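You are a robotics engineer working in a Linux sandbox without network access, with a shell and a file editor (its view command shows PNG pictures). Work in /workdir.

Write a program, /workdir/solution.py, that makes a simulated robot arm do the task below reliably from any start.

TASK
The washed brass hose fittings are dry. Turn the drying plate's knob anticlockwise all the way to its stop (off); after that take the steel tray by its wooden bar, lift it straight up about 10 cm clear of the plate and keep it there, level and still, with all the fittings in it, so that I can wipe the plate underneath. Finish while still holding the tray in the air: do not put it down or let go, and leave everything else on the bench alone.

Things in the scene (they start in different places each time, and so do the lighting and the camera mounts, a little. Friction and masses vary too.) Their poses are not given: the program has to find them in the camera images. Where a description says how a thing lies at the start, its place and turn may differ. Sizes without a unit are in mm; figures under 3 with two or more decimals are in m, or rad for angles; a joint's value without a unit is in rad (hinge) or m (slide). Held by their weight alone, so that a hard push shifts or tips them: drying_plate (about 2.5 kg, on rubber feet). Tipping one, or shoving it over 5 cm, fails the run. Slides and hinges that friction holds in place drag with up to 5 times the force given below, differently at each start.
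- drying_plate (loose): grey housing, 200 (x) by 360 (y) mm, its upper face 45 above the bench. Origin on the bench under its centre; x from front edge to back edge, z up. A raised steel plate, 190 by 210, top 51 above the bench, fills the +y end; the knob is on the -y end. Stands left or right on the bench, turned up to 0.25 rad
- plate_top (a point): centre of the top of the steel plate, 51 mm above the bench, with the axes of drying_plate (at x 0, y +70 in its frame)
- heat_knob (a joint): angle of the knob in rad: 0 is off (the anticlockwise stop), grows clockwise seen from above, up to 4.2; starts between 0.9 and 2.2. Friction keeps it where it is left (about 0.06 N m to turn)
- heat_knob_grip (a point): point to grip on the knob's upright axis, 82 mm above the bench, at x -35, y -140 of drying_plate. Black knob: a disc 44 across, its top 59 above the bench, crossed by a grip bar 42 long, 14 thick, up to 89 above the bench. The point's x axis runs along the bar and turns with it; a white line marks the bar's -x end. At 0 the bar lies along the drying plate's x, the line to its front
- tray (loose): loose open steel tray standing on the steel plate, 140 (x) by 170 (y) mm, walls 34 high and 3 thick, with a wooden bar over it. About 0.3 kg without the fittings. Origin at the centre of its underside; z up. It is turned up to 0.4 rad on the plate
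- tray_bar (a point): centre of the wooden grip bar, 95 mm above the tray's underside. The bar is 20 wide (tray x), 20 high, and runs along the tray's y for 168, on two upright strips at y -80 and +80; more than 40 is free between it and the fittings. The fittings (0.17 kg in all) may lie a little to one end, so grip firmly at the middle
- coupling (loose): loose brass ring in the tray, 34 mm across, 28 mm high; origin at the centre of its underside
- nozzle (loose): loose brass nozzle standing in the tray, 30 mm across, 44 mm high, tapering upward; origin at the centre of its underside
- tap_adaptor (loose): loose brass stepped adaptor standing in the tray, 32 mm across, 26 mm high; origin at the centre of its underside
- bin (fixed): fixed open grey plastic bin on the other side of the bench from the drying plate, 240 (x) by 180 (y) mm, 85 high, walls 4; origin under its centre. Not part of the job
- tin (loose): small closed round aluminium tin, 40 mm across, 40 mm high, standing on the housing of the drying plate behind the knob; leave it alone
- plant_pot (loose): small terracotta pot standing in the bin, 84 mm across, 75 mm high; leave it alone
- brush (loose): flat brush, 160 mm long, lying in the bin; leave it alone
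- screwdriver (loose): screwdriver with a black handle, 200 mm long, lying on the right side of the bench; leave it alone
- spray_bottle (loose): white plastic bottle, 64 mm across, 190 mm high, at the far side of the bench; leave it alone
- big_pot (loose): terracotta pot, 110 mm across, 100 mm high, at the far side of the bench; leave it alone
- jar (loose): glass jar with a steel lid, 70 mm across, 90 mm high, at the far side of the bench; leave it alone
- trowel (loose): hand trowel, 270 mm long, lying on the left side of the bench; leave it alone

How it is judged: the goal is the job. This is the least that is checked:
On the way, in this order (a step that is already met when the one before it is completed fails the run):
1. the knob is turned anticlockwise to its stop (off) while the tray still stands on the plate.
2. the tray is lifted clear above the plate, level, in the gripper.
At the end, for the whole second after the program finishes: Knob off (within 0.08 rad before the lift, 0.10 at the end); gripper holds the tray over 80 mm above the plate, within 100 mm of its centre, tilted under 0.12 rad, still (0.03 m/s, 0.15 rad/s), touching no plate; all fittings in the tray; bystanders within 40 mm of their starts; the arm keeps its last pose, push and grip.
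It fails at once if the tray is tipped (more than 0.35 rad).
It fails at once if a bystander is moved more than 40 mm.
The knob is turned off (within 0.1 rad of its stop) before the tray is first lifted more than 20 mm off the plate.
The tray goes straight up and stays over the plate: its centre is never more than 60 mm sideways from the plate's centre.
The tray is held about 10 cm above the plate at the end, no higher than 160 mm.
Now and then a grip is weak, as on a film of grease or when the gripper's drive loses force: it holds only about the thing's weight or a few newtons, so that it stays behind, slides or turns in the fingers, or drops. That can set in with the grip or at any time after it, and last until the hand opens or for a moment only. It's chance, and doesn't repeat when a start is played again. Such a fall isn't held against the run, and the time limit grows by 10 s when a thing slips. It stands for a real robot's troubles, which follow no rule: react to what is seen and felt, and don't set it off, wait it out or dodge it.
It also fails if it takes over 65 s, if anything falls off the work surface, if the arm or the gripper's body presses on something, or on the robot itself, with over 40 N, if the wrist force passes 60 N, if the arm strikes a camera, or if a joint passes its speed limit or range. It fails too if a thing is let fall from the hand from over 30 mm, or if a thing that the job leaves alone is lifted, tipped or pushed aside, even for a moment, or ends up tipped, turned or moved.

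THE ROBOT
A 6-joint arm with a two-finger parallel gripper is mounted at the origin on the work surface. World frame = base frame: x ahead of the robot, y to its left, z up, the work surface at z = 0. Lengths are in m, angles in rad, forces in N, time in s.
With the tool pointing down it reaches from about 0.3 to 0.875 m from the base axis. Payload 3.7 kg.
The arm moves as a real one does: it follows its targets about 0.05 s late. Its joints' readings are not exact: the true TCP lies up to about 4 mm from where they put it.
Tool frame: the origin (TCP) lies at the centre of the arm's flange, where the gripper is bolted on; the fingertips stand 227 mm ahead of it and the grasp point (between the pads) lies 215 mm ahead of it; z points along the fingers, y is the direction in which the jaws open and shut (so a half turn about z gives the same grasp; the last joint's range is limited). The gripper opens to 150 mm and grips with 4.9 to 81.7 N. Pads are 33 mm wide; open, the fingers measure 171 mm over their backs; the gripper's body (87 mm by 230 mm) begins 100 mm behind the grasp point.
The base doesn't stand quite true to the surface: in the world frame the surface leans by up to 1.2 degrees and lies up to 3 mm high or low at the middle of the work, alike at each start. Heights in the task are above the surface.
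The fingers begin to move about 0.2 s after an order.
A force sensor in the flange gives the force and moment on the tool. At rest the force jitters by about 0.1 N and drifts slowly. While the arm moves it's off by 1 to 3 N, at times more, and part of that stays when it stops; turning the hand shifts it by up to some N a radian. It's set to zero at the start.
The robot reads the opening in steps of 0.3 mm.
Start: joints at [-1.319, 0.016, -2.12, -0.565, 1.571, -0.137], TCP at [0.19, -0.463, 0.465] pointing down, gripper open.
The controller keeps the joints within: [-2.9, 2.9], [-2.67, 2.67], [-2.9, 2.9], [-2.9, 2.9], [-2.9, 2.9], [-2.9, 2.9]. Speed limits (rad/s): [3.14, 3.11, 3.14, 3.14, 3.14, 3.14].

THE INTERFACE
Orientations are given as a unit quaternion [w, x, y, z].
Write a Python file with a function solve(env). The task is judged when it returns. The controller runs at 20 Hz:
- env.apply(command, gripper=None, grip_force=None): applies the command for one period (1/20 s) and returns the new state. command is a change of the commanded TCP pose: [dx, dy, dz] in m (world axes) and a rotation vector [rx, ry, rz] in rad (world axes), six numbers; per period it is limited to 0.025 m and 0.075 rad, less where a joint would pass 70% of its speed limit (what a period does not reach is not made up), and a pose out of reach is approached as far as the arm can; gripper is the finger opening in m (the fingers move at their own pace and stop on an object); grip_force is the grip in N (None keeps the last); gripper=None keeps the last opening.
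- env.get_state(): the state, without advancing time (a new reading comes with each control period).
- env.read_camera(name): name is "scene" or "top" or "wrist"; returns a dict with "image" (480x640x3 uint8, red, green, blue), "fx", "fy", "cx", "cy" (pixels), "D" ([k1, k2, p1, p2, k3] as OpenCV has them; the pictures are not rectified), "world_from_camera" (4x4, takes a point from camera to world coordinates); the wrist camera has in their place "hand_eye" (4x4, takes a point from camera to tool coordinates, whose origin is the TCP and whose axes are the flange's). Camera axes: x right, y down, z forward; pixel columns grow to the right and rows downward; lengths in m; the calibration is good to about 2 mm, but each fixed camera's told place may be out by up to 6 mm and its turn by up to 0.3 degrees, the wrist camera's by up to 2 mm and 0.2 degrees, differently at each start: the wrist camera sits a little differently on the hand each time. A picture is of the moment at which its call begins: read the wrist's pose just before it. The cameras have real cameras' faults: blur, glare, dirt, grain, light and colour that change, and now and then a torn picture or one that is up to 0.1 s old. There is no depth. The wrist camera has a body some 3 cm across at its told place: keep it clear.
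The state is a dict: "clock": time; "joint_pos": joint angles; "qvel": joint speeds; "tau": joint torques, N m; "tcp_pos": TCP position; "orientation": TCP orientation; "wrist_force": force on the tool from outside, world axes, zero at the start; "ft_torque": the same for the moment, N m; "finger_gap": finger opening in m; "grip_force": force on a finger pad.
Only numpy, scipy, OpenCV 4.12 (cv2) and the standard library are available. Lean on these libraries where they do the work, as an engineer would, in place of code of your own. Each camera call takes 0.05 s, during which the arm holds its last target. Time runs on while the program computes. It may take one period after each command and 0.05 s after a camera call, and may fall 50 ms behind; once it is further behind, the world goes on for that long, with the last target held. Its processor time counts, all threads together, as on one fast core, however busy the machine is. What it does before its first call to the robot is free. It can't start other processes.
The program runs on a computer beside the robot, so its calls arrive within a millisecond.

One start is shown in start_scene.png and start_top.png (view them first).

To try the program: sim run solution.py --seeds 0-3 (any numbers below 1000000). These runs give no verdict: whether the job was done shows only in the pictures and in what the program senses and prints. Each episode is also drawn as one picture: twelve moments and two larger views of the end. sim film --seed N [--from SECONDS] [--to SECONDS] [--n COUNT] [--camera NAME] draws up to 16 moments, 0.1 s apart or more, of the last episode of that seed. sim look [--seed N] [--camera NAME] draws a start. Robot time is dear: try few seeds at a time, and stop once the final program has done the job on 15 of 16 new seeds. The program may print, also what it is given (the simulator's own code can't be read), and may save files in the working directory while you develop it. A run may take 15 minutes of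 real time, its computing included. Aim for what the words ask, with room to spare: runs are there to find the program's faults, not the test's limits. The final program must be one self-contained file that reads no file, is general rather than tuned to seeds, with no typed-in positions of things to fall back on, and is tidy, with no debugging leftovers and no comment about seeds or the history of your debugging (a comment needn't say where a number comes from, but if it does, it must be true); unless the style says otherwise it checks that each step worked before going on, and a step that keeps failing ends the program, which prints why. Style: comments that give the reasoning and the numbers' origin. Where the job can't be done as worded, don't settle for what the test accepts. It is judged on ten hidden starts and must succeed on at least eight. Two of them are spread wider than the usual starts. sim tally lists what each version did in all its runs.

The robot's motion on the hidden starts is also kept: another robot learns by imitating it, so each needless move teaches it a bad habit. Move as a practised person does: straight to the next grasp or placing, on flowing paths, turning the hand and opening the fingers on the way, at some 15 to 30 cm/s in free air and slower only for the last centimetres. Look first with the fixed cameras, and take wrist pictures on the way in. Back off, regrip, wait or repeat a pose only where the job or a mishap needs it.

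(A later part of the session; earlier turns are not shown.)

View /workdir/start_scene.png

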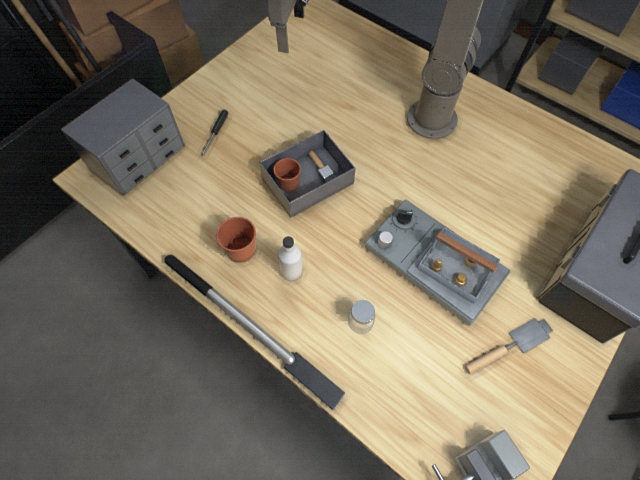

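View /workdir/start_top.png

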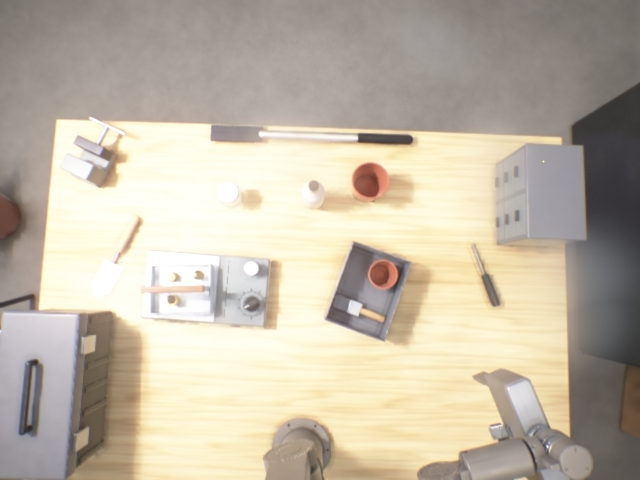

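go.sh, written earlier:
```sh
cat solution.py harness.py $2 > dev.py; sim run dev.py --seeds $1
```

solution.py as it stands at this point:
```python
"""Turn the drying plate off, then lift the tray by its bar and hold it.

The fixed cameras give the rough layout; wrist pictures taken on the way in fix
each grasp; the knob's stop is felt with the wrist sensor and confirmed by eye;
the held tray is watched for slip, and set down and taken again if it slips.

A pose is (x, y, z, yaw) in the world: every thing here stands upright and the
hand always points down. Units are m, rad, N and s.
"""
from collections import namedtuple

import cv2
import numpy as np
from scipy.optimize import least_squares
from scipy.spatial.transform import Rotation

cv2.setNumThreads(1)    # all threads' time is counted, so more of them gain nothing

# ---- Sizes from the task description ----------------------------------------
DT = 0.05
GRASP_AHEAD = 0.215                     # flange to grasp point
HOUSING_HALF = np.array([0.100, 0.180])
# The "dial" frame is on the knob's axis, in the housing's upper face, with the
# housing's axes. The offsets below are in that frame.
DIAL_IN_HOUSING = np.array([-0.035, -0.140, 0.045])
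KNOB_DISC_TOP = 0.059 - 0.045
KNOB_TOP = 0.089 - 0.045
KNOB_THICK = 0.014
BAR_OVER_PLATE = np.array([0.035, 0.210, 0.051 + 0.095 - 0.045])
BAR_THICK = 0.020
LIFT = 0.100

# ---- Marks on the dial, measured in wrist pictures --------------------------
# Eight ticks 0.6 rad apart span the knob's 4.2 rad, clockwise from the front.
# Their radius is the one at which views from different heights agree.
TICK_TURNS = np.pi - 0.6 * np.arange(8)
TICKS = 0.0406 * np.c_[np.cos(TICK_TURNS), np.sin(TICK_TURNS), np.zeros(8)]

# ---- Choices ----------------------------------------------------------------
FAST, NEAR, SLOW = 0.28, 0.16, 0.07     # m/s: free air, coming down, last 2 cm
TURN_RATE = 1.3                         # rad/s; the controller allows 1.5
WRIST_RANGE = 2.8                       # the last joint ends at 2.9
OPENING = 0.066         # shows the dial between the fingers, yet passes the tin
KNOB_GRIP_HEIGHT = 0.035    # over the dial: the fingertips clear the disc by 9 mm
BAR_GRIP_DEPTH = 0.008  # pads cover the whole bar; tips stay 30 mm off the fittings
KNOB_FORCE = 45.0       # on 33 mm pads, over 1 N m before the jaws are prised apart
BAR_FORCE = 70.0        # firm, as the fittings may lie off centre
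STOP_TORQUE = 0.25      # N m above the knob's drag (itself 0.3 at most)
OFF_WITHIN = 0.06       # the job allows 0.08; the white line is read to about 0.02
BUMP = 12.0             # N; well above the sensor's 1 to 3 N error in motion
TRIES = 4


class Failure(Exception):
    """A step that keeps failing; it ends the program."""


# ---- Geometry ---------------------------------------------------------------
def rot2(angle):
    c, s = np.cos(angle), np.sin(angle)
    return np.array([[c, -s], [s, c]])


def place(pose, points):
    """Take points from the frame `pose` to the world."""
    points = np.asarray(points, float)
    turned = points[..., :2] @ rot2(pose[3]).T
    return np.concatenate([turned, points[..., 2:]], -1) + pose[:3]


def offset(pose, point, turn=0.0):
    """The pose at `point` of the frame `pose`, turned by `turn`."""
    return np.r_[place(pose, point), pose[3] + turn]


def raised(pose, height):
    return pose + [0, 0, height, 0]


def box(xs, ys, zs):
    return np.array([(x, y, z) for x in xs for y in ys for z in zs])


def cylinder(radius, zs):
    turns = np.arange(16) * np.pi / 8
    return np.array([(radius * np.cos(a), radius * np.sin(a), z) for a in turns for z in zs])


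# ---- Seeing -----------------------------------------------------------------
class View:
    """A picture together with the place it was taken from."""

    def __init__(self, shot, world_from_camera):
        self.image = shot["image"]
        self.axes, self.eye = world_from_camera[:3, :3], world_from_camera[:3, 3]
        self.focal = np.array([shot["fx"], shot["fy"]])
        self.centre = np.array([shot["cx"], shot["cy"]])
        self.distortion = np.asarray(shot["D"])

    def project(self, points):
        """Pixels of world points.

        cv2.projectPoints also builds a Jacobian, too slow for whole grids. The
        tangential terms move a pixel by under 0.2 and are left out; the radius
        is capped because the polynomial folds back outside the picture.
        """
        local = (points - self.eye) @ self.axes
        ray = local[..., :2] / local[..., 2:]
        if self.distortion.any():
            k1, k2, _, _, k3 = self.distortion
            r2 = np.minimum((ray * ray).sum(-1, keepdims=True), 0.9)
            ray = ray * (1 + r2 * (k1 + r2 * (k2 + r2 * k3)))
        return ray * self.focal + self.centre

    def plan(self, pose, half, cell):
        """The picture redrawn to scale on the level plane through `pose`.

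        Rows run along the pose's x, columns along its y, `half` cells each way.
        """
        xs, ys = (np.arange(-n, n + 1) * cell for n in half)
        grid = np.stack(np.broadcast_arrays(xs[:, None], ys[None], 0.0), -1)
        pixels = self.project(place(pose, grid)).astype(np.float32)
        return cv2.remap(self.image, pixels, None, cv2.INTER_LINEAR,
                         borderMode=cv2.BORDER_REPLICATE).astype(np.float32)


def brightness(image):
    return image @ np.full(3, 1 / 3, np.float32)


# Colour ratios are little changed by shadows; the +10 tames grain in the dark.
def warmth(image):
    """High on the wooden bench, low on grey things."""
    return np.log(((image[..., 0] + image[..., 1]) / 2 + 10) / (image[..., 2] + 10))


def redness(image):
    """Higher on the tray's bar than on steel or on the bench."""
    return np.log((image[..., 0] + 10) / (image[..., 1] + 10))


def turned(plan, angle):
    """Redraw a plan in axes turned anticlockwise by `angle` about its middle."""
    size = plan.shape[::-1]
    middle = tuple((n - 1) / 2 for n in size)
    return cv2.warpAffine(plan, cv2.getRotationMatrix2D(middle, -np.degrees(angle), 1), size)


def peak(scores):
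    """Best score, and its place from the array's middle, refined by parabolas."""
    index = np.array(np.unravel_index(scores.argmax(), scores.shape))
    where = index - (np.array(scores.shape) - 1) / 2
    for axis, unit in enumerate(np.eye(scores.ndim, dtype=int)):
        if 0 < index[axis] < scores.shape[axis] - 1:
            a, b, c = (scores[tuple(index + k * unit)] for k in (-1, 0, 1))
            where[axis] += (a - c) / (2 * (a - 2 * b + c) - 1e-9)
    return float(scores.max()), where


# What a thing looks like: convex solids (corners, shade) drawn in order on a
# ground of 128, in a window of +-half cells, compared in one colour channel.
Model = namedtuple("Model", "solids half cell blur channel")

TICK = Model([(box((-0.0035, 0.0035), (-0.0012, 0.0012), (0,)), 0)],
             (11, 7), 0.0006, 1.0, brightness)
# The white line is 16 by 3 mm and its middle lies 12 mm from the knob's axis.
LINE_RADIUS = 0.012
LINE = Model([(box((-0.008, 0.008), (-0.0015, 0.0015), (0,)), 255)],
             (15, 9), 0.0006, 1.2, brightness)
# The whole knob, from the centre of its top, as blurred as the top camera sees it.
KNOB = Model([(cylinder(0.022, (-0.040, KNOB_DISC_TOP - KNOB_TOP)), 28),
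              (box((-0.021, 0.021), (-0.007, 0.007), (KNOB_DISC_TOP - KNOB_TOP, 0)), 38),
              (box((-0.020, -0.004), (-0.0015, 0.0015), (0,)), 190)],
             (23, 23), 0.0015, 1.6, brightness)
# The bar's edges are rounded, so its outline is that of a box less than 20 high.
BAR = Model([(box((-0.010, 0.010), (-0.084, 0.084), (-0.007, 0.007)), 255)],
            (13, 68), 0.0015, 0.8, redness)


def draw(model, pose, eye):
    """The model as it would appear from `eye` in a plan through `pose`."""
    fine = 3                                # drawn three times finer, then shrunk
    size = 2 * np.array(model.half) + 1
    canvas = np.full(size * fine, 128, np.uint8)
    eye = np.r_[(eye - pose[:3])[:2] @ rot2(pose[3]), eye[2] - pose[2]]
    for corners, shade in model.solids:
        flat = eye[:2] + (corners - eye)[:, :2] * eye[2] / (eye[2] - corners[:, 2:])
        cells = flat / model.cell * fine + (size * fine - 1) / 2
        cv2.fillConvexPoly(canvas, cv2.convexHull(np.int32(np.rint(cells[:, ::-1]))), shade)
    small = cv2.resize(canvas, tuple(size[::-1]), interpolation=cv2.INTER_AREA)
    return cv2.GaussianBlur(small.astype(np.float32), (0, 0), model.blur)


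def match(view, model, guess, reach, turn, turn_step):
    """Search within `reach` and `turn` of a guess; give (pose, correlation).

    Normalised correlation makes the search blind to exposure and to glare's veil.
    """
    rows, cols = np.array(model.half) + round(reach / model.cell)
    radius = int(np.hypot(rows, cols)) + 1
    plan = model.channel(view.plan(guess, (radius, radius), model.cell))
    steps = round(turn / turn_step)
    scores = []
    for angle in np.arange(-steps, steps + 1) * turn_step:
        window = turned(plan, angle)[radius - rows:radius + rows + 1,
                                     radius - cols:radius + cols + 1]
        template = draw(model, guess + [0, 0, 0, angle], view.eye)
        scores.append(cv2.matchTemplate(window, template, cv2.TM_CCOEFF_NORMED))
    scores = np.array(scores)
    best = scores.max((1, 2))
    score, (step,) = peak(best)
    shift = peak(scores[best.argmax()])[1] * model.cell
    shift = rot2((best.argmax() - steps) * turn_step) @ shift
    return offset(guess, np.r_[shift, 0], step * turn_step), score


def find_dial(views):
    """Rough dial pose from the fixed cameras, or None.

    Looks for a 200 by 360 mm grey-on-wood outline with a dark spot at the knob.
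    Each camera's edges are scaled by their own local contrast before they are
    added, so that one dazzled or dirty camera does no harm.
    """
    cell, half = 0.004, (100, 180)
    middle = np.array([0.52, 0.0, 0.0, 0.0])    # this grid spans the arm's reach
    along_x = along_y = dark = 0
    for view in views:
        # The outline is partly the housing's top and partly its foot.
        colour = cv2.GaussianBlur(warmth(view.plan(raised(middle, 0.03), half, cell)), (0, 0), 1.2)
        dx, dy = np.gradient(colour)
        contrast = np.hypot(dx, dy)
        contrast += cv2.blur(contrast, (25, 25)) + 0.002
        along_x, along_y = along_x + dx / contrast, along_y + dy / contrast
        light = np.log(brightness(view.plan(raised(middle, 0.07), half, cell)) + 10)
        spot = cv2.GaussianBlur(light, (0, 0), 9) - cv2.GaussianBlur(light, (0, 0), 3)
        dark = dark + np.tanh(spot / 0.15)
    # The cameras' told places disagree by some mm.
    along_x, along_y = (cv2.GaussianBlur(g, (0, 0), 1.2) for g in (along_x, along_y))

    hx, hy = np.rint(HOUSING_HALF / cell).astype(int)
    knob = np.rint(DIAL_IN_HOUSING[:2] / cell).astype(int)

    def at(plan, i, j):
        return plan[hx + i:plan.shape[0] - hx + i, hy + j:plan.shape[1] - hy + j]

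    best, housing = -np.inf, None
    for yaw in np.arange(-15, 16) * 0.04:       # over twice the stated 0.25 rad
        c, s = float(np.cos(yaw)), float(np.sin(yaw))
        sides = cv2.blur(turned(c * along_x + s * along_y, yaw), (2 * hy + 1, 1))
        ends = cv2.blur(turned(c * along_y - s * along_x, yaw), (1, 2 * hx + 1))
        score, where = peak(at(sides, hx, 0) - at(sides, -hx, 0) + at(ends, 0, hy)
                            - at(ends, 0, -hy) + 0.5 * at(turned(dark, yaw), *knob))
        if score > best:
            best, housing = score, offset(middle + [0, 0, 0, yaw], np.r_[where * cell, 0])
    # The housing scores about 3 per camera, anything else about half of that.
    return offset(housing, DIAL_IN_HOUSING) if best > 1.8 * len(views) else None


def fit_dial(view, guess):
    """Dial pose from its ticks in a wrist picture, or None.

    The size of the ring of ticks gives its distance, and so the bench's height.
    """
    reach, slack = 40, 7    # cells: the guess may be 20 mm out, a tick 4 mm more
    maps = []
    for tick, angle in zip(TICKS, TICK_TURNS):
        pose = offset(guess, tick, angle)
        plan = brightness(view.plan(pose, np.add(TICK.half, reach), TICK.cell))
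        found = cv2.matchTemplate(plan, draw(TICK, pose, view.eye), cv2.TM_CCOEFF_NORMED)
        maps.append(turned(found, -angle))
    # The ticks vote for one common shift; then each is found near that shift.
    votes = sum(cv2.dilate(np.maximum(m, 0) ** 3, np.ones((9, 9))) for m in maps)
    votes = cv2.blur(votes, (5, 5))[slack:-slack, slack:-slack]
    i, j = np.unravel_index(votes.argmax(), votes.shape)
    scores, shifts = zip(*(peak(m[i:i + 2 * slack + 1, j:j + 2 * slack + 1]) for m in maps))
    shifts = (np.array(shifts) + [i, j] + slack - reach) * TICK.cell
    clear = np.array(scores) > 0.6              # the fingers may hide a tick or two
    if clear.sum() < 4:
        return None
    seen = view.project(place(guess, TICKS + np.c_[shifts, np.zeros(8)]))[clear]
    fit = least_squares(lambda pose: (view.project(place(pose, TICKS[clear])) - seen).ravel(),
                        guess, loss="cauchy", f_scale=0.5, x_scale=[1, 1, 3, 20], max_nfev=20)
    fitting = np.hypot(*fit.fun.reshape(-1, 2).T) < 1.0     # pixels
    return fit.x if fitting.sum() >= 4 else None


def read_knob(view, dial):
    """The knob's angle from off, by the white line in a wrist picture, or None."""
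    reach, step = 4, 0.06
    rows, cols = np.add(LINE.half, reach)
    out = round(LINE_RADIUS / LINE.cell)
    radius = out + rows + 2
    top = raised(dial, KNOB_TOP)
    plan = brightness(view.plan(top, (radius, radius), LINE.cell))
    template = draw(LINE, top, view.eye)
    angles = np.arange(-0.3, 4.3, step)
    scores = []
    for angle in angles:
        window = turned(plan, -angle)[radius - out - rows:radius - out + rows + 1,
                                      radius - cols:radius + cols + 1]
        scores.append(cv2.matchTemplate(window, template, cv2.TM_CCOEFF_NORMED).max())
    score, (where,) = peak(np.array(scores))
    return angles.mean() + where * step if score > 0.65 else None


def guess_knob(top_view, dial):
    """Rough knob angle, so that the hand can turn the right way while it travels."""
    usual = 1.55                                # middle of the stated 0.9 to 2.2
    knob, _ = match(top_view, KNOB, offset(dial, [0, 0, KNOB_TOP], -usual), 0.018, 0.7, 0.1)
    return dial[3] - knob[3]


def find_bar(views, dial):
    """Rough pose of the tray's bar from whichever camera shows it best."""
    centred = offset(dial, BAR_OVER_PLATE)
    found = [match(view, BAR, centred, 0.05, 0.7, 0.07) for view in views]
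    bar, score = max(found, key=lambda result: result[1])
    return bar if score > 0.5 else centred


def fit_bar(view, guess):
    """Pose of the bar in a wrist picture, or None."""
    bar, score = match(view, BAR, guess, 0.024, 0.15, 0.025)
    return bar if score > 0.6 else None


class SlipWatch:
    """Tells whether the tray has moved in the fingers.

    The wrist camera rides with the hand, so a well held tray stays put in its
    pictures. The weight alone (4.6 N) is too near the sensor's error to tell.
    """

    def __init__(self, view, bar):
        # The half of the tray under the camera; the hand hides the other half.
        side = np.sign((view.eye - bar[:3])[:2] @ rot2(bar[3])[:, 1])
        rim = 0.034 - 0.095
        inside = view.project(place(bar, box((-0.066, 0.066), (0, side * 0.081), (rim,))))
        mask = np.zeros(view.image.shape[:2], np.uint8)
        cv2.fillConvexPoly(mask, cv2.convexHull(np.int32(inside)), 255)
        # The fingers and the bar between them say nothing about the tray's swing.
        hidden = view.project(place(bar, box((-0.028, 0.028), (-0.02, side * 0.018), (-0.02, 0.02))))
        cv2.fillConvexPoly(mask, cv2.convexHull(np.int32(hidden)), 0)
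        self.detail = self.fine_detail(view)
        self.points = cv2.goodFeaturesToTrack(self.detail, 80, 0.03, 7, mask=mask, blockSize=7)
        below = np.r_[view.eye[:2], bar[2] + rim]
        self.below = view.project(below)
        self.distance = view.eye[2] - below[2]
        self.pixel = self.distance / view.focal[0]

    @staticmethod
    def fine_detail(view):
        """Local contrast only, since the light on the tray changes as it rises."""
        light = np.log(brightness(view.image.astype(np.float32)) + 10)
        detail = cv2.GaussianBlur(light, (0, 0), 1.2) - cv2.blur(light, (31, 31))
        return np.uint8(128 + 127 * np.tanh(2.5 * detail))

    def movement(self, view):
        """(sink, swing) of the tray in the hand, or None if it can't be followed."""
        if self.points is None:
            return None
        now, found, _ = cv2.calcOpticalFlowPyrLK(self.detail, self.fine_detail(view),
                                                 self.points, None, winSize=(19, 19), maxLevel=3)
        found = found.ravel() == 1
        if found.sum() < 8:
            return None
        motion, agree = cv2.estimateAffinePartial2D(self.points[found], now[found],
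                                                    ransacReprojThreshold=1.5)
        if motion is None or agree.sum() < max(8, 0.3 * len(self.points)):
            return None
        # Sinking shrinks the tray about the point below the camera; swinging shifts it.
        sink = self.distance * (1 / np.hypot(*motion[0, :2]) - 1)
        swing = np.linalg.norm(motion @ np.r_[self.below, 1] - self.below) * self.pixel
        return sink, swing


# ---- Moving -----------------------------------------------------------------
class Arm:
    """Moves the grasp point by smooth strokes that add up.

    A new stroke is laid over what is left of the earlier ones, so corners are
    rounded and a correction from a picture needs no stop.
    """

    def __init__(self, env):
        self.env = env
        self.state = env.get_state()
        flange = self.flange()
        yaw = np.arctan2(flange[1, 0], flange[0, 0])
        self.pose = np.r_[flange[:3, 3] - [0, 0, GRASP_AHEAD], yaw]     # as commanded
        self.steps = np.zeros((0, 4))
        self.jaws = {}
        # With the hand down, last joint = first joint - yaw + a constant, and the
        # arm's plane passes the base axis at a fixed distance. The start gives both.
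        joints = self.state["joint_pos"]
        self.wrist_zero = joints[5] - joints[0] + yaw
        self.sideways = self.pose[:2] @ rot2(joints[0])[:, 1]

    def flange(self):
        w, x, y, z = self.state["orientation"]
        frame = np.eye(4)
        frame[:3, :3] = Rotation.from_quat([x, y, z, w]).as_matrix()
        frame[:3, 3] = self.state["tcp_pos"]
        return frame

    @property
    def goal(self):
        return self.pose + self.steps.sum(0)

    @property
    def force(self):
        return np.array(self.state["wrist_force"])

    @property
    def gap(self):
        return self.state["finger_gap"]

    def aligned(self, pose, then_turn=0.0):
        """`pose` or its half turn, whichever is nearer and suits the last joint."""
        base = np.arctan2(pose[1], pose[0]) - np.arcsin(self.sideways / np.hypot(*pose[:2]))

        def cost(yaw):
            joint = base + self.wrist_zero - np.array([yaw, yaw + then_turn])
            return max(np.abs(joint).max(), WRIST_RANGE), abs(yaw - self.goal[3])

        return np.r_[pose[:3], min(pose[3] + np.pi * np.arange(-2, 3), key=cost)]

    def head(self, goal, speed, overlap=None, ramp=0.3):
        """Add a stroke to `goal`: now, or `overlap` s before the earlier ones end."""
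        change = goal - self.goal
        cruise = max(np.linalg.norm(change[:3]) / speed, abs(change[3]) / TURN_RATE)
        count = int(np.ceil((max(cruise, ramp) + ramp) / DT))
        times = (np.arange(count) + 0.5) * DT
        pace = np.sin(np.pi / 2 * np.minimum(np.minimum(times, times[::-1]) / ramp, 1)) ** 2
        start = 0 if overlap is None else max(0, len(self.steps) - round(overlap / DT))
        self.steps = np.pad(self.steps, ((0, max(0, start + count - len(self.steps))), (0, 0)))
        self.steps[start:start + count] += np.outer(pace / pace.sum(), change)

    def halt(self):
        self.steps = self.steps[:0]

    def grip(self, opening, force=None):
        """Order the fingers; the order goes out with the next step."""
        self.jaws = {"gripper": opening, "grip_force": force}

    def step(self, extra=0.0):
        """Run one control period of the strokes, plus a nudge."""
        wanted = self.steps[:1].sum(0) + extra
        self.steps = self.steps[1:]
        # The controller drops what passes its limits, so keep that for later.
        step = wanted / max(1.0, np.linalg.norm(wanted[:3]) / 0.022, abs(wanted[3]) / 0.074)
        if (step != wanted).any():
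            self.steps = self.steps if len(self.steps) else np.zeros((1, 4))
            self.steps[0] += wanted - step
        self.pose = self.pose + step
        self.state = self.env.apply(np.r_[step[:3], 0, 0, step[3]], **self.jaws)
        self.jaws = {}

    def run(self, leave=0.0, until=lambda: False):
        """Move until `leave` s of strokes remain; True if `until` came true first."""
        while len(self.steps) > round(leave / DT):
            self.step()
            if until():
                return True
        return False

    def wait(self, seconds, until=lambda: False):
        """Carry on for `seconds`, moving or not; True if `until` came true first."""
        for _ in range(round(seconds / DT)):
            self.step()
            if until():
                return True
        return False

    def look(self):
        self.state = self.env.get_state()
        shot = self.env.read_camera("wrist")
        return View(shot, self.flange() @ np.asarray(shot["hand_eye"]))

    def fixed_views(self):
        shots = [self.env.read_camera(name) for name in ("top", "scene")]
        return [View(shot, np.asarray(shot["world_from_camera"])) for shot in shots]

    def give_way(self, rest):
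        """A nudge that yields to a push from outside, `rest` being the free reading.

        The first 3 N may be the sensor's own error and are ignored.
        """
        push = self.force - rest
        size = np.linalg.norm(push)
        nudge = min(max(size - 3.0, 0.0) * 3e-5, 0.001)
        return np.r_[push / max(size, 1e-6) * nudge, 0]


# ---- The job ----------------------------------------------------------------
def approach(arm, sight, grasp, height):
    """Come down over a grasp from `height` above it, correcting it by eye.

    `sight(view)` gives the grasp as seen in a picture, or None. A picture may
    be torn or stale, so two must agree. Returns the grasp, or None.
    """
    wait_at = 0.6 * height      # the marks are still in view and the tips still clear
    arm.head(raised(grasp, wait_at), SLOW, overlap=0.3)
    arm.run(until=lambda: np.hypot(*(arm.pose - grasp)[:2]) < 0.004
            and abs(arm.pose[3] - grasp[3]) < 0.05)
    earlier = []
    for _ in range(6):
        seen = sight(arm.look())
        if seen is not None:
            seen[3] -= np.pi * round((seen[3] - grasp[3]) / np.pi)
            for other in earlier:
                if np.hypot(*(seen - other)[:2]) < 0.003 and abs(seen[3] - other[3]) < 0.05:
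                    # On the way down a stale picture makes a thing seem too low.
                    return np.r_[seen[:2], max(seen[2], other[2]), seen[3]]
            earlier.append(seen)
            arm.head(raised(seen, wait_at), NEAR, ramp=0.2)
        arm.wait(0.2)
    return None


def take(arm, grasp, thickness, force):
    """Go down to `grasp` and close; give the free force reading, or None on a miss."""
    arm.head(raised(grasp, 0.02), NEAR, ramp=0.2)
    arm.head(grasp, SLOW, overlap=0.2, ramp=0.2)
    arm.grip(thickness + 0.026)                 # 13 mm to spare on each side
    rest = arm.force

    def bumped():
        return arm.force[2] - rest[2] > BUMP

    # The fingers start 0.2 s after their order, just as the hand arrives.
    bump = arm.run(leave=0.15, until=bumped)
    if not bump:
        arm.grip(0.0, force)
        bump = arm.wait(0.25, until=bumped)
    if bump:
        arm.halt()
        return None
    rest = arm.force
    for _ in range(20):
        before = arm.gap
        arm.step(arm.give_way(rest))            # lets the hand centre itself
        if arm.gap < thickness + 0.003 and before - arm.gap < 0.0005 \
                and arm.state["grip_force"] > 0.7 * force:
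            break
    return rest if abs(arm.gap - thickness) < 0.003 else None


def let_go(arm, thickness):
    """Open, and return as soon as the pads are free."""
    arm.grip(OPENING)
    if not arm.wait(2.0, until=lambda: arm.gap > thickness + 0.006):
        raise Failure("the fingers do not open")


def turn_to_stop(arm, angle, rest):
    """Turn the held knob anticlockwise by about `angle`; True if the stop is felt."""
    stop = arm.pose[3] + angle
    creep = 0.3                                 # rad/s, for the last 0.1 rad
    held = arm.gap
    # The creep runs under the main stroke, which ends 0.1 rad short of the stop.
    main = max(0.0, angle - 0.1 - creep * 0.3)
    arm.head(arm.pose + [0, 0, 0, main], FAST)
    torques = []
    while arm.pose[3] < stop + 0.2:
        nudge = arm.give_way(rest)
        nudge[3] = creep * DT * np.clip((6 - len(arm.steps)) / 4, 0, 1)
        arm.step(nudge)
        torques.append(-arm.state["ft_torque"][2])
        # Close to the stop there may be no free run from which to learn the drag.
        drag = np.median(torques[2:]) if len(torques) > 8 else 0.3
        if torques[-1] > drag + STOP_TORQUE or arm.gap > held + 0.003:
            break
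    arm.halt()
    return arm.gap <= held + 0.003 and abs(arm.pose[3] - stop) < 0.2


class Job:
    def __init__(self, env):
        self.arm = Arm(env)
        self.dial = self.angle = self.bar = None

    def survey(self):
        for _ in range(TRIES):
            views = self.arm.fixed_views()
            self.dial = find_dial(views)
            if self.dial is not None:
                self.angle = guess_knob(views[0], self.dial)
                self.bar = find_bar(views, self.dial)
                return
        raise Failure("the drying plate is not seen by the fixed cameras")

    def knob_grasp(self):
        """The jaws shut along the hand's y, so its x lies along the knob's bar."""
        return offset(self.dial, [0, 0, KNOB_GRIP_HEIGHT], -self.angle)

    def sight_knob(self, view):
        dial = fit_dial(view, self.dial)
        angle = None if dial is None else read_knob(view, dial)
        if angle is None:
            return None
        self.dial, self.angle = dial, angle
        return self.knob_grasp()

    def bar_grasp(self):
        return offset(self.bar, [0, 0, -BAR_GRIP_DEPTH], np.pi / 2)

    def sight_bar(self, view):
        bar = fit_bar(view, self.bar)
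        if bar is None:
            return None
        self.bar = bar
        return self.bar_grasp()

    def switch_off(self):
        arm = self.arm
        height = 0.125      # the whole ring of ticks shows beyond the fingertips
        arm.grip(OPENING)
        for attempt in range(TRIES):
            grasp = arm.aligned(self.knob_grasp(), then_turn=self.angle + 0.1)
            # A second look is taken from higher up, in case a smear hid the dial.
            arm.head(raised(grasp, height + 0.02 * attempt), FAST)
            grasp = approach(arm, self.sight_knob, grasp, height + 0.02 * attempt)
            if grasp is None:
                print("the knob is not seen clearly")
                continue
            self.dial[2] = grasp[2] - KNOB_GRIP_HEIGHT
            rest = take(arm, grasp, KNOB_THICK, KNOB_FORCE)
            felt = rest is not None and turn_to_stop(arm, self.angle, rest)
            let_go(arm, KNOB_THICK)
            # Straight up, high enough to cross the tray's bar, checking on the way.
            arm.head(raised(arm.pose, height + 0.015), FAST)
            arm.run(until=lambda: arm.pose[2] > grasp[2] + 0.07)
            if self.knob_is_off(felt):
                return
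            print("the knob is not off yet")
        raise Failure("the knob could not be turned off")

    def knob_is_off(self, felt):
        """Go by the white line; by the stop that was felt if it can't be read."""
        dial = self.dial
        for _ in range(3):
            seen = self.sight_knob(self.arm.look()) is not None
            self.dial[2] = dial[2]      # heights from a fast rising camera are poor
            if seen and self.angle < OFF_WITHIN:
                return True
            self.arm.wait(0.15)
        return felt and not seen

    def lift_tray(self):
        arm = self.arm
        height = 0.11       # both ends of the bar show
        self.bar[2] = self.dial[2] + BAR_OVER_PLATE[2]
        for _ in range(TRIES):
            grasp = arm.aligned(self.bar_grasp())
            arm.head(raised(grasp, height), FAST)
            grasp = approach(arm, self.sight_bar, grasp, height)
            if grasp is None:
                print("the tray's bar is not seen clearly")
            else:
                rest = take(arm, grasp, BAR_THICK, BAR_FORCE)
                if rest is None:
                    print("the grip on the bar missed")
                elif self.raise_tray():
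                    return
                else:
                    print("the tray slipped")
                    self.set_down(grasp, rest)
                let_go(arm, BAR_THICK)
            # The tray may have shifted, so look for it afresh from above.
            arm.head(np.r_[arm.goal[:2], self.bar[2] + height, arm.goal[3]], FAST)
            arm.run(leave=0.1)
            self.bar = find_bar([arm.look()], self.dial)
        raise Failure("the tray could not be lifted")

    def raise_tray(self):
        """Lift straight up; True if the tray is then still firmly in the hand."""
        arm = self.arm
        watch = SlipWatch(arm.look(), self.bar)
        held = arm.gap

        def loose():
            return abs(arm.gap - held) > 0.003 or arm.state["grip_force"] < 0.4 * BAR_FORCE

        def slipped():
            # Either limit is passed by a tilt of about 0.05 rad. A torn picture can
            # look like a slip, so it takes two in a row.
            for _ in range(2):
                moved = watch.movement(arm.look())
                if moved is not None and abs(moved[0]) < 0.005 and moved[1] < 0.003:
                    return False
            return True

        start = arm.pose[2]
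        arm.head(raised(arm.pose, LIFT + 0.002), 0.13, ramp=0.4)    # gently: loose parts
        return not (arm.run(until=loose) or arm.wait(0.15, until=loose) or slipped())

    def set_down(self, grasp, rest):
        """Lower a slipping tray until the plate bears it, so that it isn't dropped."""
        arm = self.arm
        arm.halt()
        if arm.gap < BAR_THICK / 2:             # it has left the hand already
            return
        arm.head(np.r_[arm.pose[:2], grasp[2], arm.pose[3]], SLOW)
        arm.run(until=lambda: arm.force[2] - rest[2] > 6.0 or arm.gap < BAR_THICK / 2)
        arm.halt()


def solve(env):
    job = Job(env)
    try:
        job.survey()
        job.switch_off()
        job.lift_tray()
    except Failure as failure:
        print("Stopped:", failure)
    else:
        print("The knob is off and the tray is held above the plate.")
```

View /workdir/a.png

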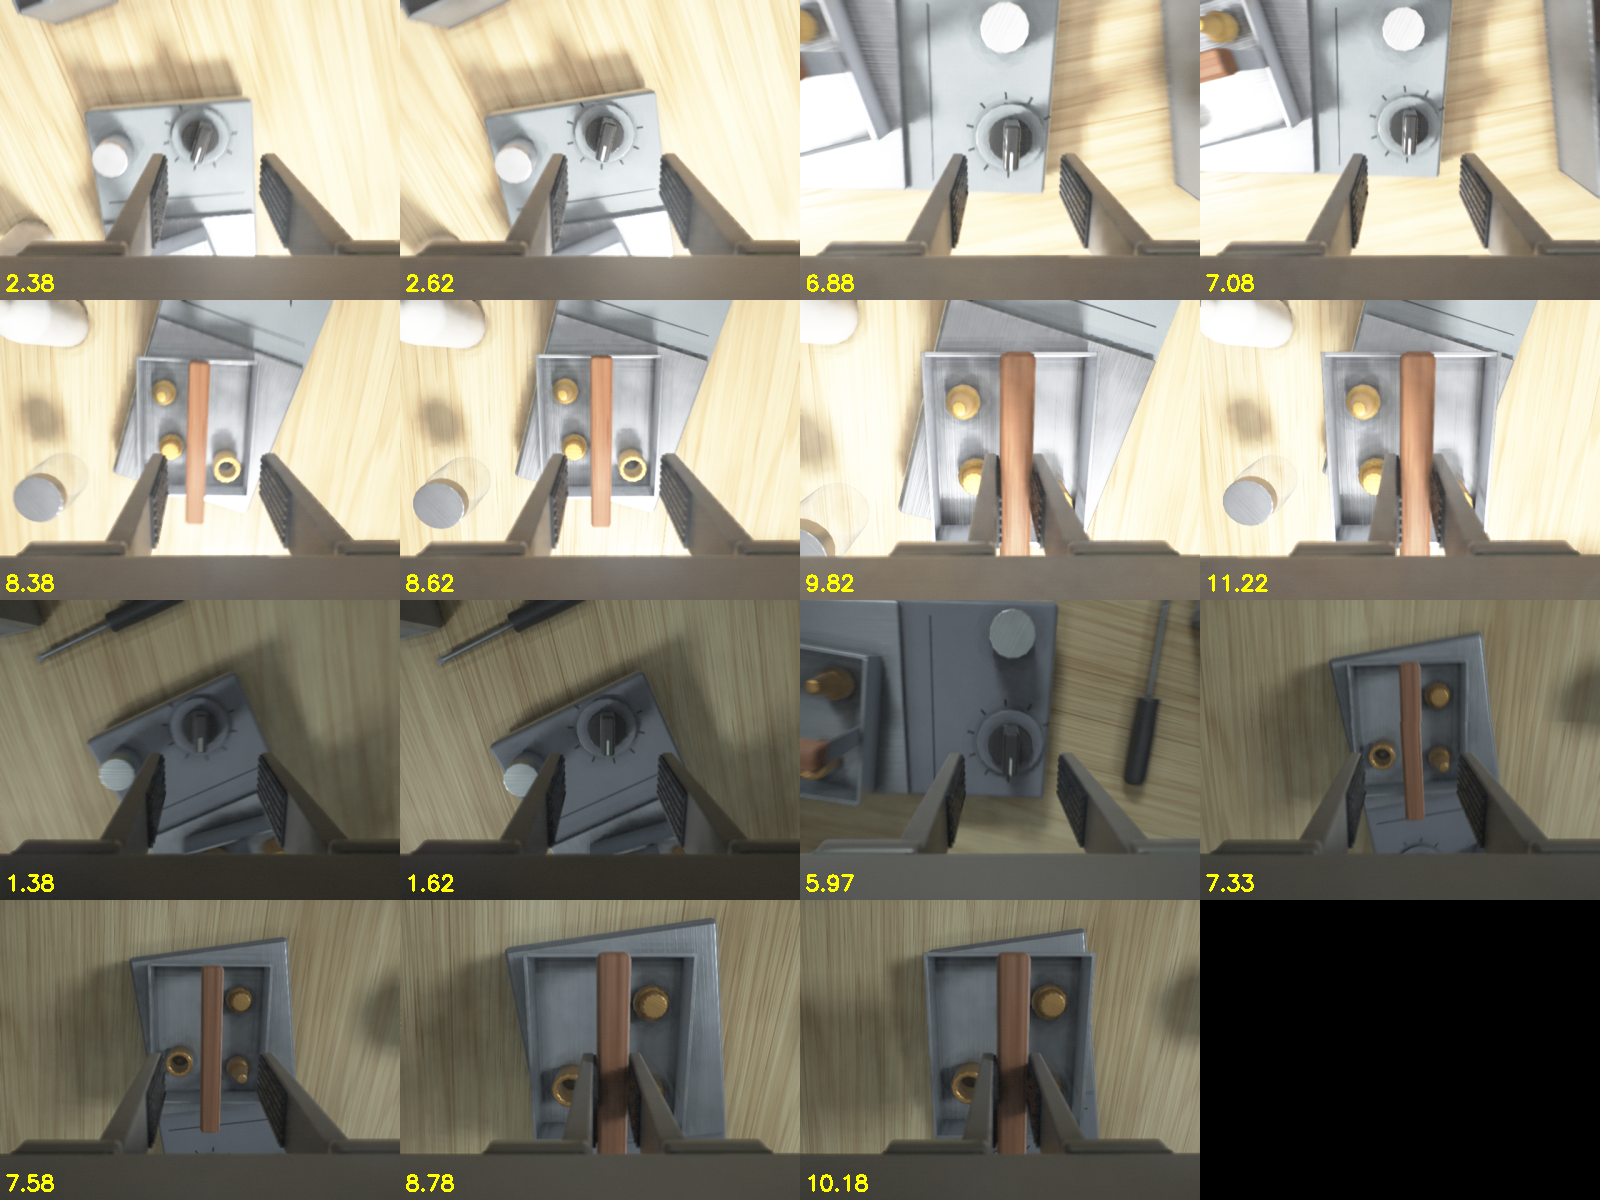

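```bash
cd /workdir; cat > t2.py <<'E'
import pickle,glob,cv2,numpy as np
log,sh=pickle.load(open('data/run_214575231.pkl','rb'))
a=np.hstack([cv2.resize(sh[i][2]['image'][150:290,270:410],(450,450),interpolation=cv2.INTER_CUBIC) for i in (4,5)])
d=pickle.load(open(sorted(glob.glob('data/start_*'))[0],'rb'))
b=np.hstack([cv2.resize(d['top']['image'][110:260,460:610],(450,450),interpolation=cv2.INTER_CUBIC),cv2.resize(d['scene']['image'][65:215,35:185],(450,450),interpolation=cv2.INTER_CUBIC)])
cv2.imwrite('a.png',np.vstack([a,b])[...,::-1])
E
python3 t2.py
```

View /workdir/a.png

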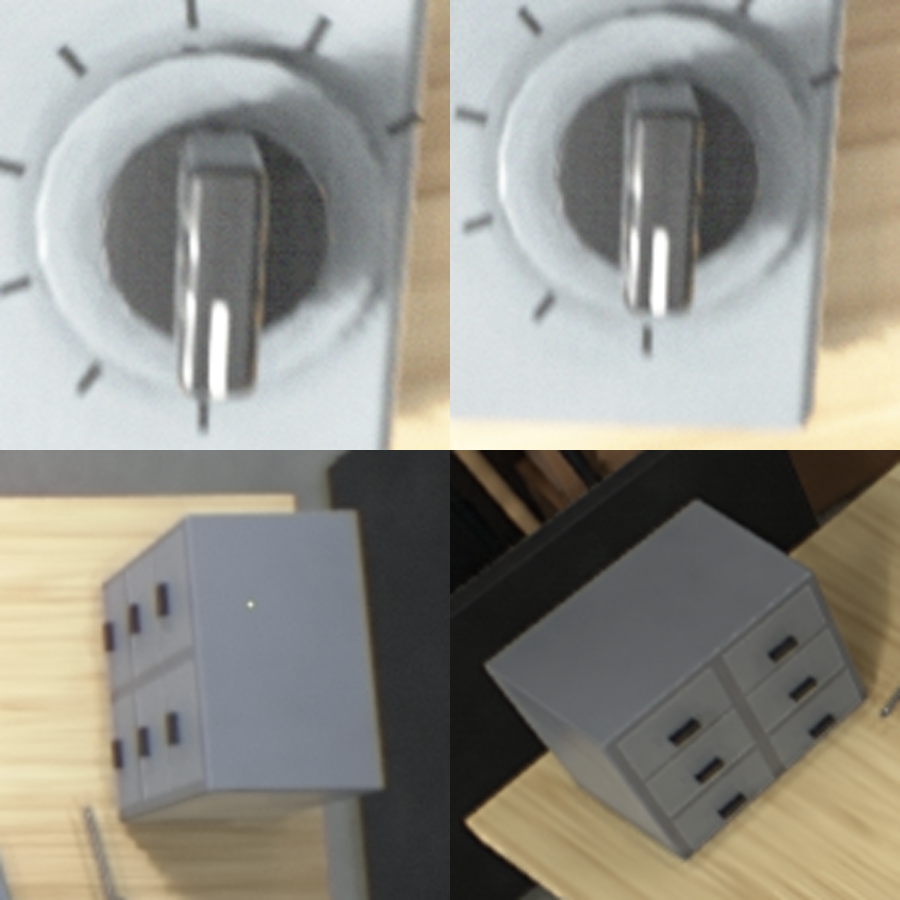

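```bash
cd /workdir; cat > t3.py <<'E'
from solution import *
import pickle,glob
d=pickle.load(open(sorted(glob.glob('data/start_*'))[0],'rb'))
vs=[View(d[c],d[c]['world_from_camera']) for c in('top','scene')]
for a,b in(((529,223.3),(155,106.3)),((501,233),(173,147))):
    r=least_squares(lambda p:np.r_[vs[0].project(p)-a,vs[1].project(p)-b],[.6,-.5,.1]);print(r.x,r.fun)
E
python3 t3.py
```

```text
[ 0.61071495 -0.58022086  0.18201582] [ 1.25526452 -0.89635945  1.56198148  0.46451706]
[ 0.61204713 -0.58370215 -0.01269265] [ 0.87946123 -0.61371378  1.05577921  0.28583586]
```

```bash
cd /workdir; cat > ed.py <<'E'
s=open('solution.py').read()
def rep(a,b):
    global s
    assert s.count(a)==1,a
    s=s.replace(a,b)
def between(a,b,new):
    global s
    i=s.index(a); j=s.index(b,i); s=s[:i]+new+s[j:]
between('KNOB_GRIP_HEIGHT =','TRIES = 4','''KNOB_GRIP_HEIGHT = 0.037    # over the dial; the fingertips clear the disc by 11 mm
BAR_GRIP_DEPTH = 0.015  # room to slide before a drop; tips 20 mm over the nozzle
KNOB_FORCE = 35.0       # the jaws then yield near 0.9 N m, sparing the loose housing
BAR_FORCE = 70.0        # firm, as the fittings may lie off centre
KNOB_DRAG = 0.3         # N m at most: five times the stated 0.06
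STOP_TORQUE = 0.2       # N m above the drag, which is steady to about 0.03
OFF_WITHIN = 0.07       # the job allows 0.08; the white line is read to about 0.03
BUMP = 12.0             # N; well above the sensor's 1 to 3 N error in motion
''')
rep('''    angles = np.arange(-0.3, 4.3, step)
''','''    # The knob starts below 2.2 and is only turned down. Searching less than a half
    # turn keeps a glint on the bar's other end from being taken for the line.
    angles = np.arange(-0.24, 2.7, step)
''')
rep('0.05, 0.7, 0.07)','0.05, 0.84, 0.07)')
rep('''    def force(self):
        return np.array(self.state["wrist_force"])
''','''    def load(self):
        """Push (x, y, z) and twist about the upright, at the grasp point.

        The sideways push is taken from the moments: they drift by a fifth as much
        as the forces do when the hand turns.
        """
        mx, my, mz = self.state["ft_torque"]
        return np.array([-my / GRASP_AHEAD, mx / GRASP_AHEAD, self.state["wrist_force"][2], mz])
''')
between('        """A nudge that yields','\n\n# ---- The job','''        """A nudge that yields to a push from outside, `rest` being the free reading.

        The first 2 N may be the sensor's own error. The arm is stiff, of the order
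        of 10 N/mm, and lags a period, so 0.03 mm per N and period stays stable.
        """
        push = (self.load - rest)[:3]
        excess = push - np.clip(push, -2.0, 2.0)
        return np.r_[np.clip(excess * 3e-5, -0.001, 0.001), 0]
''')
rep('''                    # On the way down a stale picture makes a thing seem too low.
                    return np.r_[seen[:2], max(seen[2], other[2]), seen[3]]
''','''                    # The later, slower picture is the better one, but height is the
                    # noisiest figure, so that is averaged.
                    return np.r_[seen[:2], (seen[2] + other[2]) / 2, seen[3]]
''')
rep('''    arm.head(raised(grasp, 0.02), NEAR, ramp=0.2)
    arm.head(grasp, SLOW, overlap=0.2, ramp=0.2)
''','''    arm.head(raised(grasp, 0.02), NEAR)
    arm.head(grasp, SLOW, overlap=0.4)
''')
s=s.replace('rest = arm.force','rest = arm.load').replace('arm.force[2]','arm.load[2]')
between('def turn_to_stop','class Job','''def turn_to_stop(arm, angle, rest):
    """Turn the held knob anticlockwise by about `angle`; True if the stop is felt."""
    stop = arm.pose[3] + angle
    held = arm.gap
    # The main stroke fades, over its last four periods, into a creep that covers
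    # the last 0.08 rad or so: the stop is hard, and the arm halts a period late.
    creep = 0.25 * DT
    arm.head(arm.pose + [0, 0, 0, max(0.0, angle - 0.08 - 2.5 * creep)], FAST)
    torques, resisted = [], False
    # Jaws that are prised apart mean a weak grip, which the knob lags behind.
    while not resisted and arm.pose[3] < stop + 0.15 and arm.gap < held + 0.002:
        nudge = arm.give_way(rest)
        nudge[3] = creep * np.clip((5 - len(arm.steps)) / 4, 0, 1)
        arm.step(nudge)
        torques.append(rest[3] - arm.load[3])
        drag = np.median(torques[-12:]) if len(torques) >= 12 else KNOB_DRAG
        resisted = torques[-1] > drag + STOP_TORQUE
    arm.halt()
    return resisted and arm.pose[3] > stop - 0.08


''')
rep('''            arm.head(raised(arm.pose, height + 0.015), FAST)
            arm.run(until=lambda: arm.pose[2] > grasp[2] + 0.07)
            if self.knob_is_off(felt):
''','''            arm.head(raised(arm.pose, height + 0.015), 0.22)
            arm.run(until=lambda: arm.pose[2] > grasp[2] + 0.07)
            if self.knob_looks_off() and felt:
''')
between('    def knob_is_off','    def lift_tray','''    def knob_looks_off(self):
        """False if the white line is seen, and never at off."""
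        height, seen = self.dial[2], False
        for _ in range(3):
            if self.sight_knob(self.arm.look()) is not None:
                self.dial[2] = height   # heights from a fast rising camera are poor
                if self.angle < OFF_WITHIN:
                    return True
                seen = True
            self.arm.wait(0.15)
        return not seen

''')
rep('''        return not (arm.run(until=loose) or arm.wait(0.15, until=loose) or slipped())
''','''        # Look once early, while a fall would do no harm, and again at the top.
        arm.run(until=lambda: loose() or arm.pose[2] > start + 0.025)
        if loose() or slipped():
            return False
        return not (arm.run(until=loose) or arm.wait(0.2, until=loose) or slipped())
''')
rep('LIFT + 0.002), 0.13','LIFT), 0.15')
open('solution.py','w').write(s)
E
python3 ed.py; sed -i 's/^        # Sinking shrinks/        # Sinking shrinks/' solution.py
cat >> harness.py <<'E'
_eap=cv2.estimateAffinePartial2D
def eap(a,b,**k):
    m,ok=_eap(a,b,**k); print('     points',len(a),'agree',ok.sum()); return m,ok
cv2.estimateAffinePartial2D=eap
E
sh go.sh 6-11
```

```text
seed 6: ran (11.35 s, 0.05 s of it while the program computed)
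  peaks (forces smoothed over 0.04 s; joint_speed as a share of its limit): {'wrist_N': 7.49, 'joint_speed': 0.39}
  printed:
      0.10 find_dial [ 0.504  -0.0101  0.045  -0.04  ]
      0.15 guess_knob 1.0501616773428395
      0.15 find_bar [ 0.5425  0.1909  0.146  -0.4562]
      2.40 fit_dial [ 0.5035 -0.0065  0.0448 -0.0579]
      2.40 read_knob 1.021164313070476
      2.65 fit_dial [ 0.5038 -0.0071  0.0474 -0.0612]
      2.65 read_knob 1.0236415015161038
      3.80 take [-0.0739  0.066   0.3246  0.0006]
      5.25 turn_to_stop True
      6.10 fit_dial [ 0.5039 -0.0075  0.0475 -0.0615]
      6.10 read_knob -0.03531535685062415
      7.25 fit_bar [ 0.5403  0.1912  0.1471 -0.4548]
      7.50 fit_bar [ 0.5405  0.1908  0.1471 -0.4547]
      8.60 take [-0.8939 -0.6059  0.1123 -0.297 ]
         points 80 agree 80
      9.10 movement [0.     0.0001]
         points 80 agree 73
      10.05 movement [0.0003 0.0002]
    The knob is off and the tray is held above the plate.
    /workdir/data/run_214756245.pkl
seed 7: ran (14.1 s, 0.05 s of it while the program computed)
  peaks (forces smoothed over 0.04 s; joint_speed as a share of its limit): {'wrist_N': 14.93, 'joint_speed': 0.4}
  printed:
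      0.10 find_dial [ 0.3846 -0.3419  0.045  -0.12  ]
      0.15 guess_knob 1.3384878188371658
      0.15 find_bar [ 0.4436 -0.1357  0.146  -0.3246]
      1.25 fit_dial [ 0.3908 -0.3419  0.0462 -0.1295]
      1.25 read_knob 1.4238063043355942
      1.50 fit_dial [ 0.3907 -0.3424  0.0479 -0.1313]
      1.50 read_knob 1.4195399129390716
      2.65 take [ 0.0469  0.0013 -0.1133  0.0031]
      4.40 turn_to_stop True
      5.25 fit_dial [ 0.3898 -0.342   0.046  -0.1306]
      5.25 read_knob -0.016455758213996807
      6.55 fit_bar [ 0.4503 -0.142   0.1481 -0.3358]
      6.80 fit_bar [ 0.4504 -0.1421  0.1481 -0.3331]
      7.90 take [-0.5477  0.1423  0.9433  0.0654]
    the tray slipped
      9.50 find_bar [ 0.4509 -0.1421  0.1481 -0.3344]
      9.60 fit_bar [ 0.4508 -0.1423  0.1481 -0.3301]
      9.85 fit_bar [ 0.4507 -0.1424  0.1481 -0.3304]
      11.35 take [-0.5179  0.0509  0.3543  0.0652]
         points 74 agree 72
      11.85 movement [0.0002 0.0001]
         points 74 agree 51
      12.80 movement [0.0009 0.0005]
    The knob is off and the tray is held above the plate.
    /workdir/data/run_214768099.pkl
seed 8: ran (12.5 s, 0.05 s of it while the program computed)
  peaks (forces smoothed over 0.04 s; joint_speed as a share of its limit): {'wrist_N': 13.03, 'joint_speed': 0.41}
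  printed:
      0.15 find_dial [0.4444 0.1913 0.045  0.16  ]
      0.15 guess_knob 1.6976481139659882
      0.15 find_bar [ 0.4524  0.3986  0.146  -0.1163]
      2.95 fit_dial [0.4418 0.1973 0.0435 0.1429]
      2.95 read_knob 1.7265859892964364
      3.20 fit_dial [0.4419 0.1968 0.0456 0.1425]
      3.20 read_knob 1.711242595911026
      4.35 take [ 0.0088  0.0438 -0.2139  0.0524]
      6.30 turn_to_stop True
      7.15 fit_dial [0.4412 0.1965 0.0465 0.1431]
      7.15 read_knob -0.03087032496929165
      8.40 fit_bar [ 0.443   0.4034  0.1455 -0.1093]
      8.65 fit_bar [ 0.4431  0.4031  0.1455 -0.1076]
      9.75 take [-0.0009  0.152  -0.2444  0.0096]
         points 69 agree 68
      10.25 movement [0.     0.0001]
         points 69 agree 47
      11.20 movement [-0.0007  0.0005]
    The knob is off and the tray is held above the plate.
    /workdir/data/run_214756584.pkl
seed 9: ran (10.86 s, 0.06 s of it while the program computed)
  peaks (forces smoothed over 0.04 s; joint_speed as a share of its limit): {'wrist_N': 6.13, 'joint_speed': 0.43}
  printed:
      0.10 find_dial [ 0.4807 -0.2673  0.045   0.12  ]
      0.16 guess_knob 1.2270264282822612
      0.16 find_bar [ 0.4887 -0.0573  0.146  -0.2656]
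      1.71 fit_dial [ 0.4812 -0.2718  0.0412  0.1442]
      1.71 read_knob 0.9289869904518127
      1.96 fit_dial [ 0.4815 -0.2727  0.0459  0.1425]
      1.96 read_knob 1.0117060992121696
      2.21 fit_dial [ 0.4817 -0.2727  0.046   0.1407]
      2.21 read_knob 0.9985619634389877
      3.36 take [ 0.0016 -0.0578 -0.2643  0.0033]
      4.76 turn_to_stop True
      5.61 fit_dial [ 0.4821 -0.2729  0.0448  0.1409]
      5.61 read_knob -0.022650133967399677
      6.76 fit_bar [ 0.4855 -0.0586  0.1469 -0.2545]
      7.01 fit_bar [ 0.4857 -0.0587  0.1469 -0.257 ]
      8.11 take [ 0.2093  0.0804 -0.6349 -0.1068]
         points 80 agree 78
      8.61 movement [0.0001 0.0002]
         points 80 agree 58
      9.56 movement [-0.0002  0.0008]
    The knob is off and the tray is held above the plate.
    /workdir/data/run_214754677.pkl
seed 10: ran (12.33 s, 0.08 s of it while the program computed)
  peaks (forces smoothed over 0.04 s; joint_speed as a share of its limit): {'wrist_N': 52.53, 'joint_speed': 0.52}
  printed:
      0.10 find_dial [ 0.5119 -0.0143  0.045  -0.16  ]
      0.10 guess_knob 1.7069563359022142
      0.18 find_bar [ 0.5942  0.1973  0.146  -0.1166]
      2.43 fit_dial [ 0.5146 -0.0138  0.0412 -0.1691]
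      2.43 read_knob 1.8803276234865187
      2.68 fit_dial [ 0.5143 -0.0149  0.0449 -0.1695]
      2.68 read_knob 1.8722753664851188
      3.83 take [-0.1195 -0.1955 -0.3004 -0.0531]
      5.93 turn_to_stop True
      6.78 fit_dial [ 0.5111 -0.0135  0.046  -0.1748]
      6.78 read_knob 0.03418637216091169
      8.23 fit_bar [ 0.5949  0.1945  0.144  -0.1171]
      8.48 fit_bar [ 0.5949  0.1945  0.144  -0.1173]
      9.58 take [ 0.1475 -0.1039 -0.9532 -0.0062]
         points 71 agree 57
      10.08 movement [0.0029 0.0004]
         points 70 agree 39
      11.03 movement [-0.0001  0.0004]
    The knob is off and the tray is held above the plate.
    /workdir/data/run_214777732.pkl
seed 11: ran (15.66 s, 0.06 s of it while the program computed)
  peaks (forces smoothed over 0.04 s; joint_speed as a share of its limit): {'wrist_N': 8.99, 'joint_speed': 0.5}
  printed:
      0.10 find_dial [ 0.4709  0.0775  0.045  -0.24  ]
      0.10 guess_knob 1.5387993194162846
      0.16 find_bar [ 0.5584  0.2704  0.146  -0.1022]
      2.61 fit_dial [ 0.4803  0.0845  0.0405 -0.2286]
      2.61 read_knob 1.3401236361265183
      2.86 fit_dial [ 0.48    0.0823  0.0478 -0.2271]
      2.86 read_knob 1.3191127610765396
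      4.01 take [ 0.1073 -0.0153  0.4733 -0.001 ]
      5.66 turn_to_stop True
      6.51 fit_dial [ 0.4785  0.0808  0.044  -0.2305]
      6.51 read_knob -0.0324519002437591
      7.91 fit_bar [ 0.563   0.2777  0.1452 -0.105 ]
      8.16 fit_bar [ 0.5631  0.2775  0.1452 -0.1089]
      9.26 take [ 0.0727  0.0191  0.7288 -0.0171]
    the tray slipped
      11.06 find_bar [ 0.5625  0.2771  0.1452 -0.1054]
      11.16 fit_bar [ 0.5626  0.2772  0.1452 -0.1119]
      11.41 fit_bar [ 0.5626  0.2772  0.1452 -0.1098]
      12.91 take [ 0.0115  0.0333 -0.0975 -0.0085]
         points 80 agree 78
      13.41 movement [0.0001 0.0003]
         points 80 agree 72
      14.36 movement [0.0001 0.0002]
    The knob is off and the tray is held above the plate.
    /workdir/data/run_214785534.pkl
seed 6 drawn, picture: /workdir/pics/film_26_6.png
seed 7 drawn, picture: /workdir/pics/film_26_7.png
seed 8 drawn, picture: /workdir/pics/film_26_8.png
seed 9 drawn, picture: /workdir/pics/film_26_9.png
seed 10 drawn, picture: /workdir/pics/film_26_10.png
seed 11 drawn, picture: /workdir/pics/film_26_11.png
6 run
```

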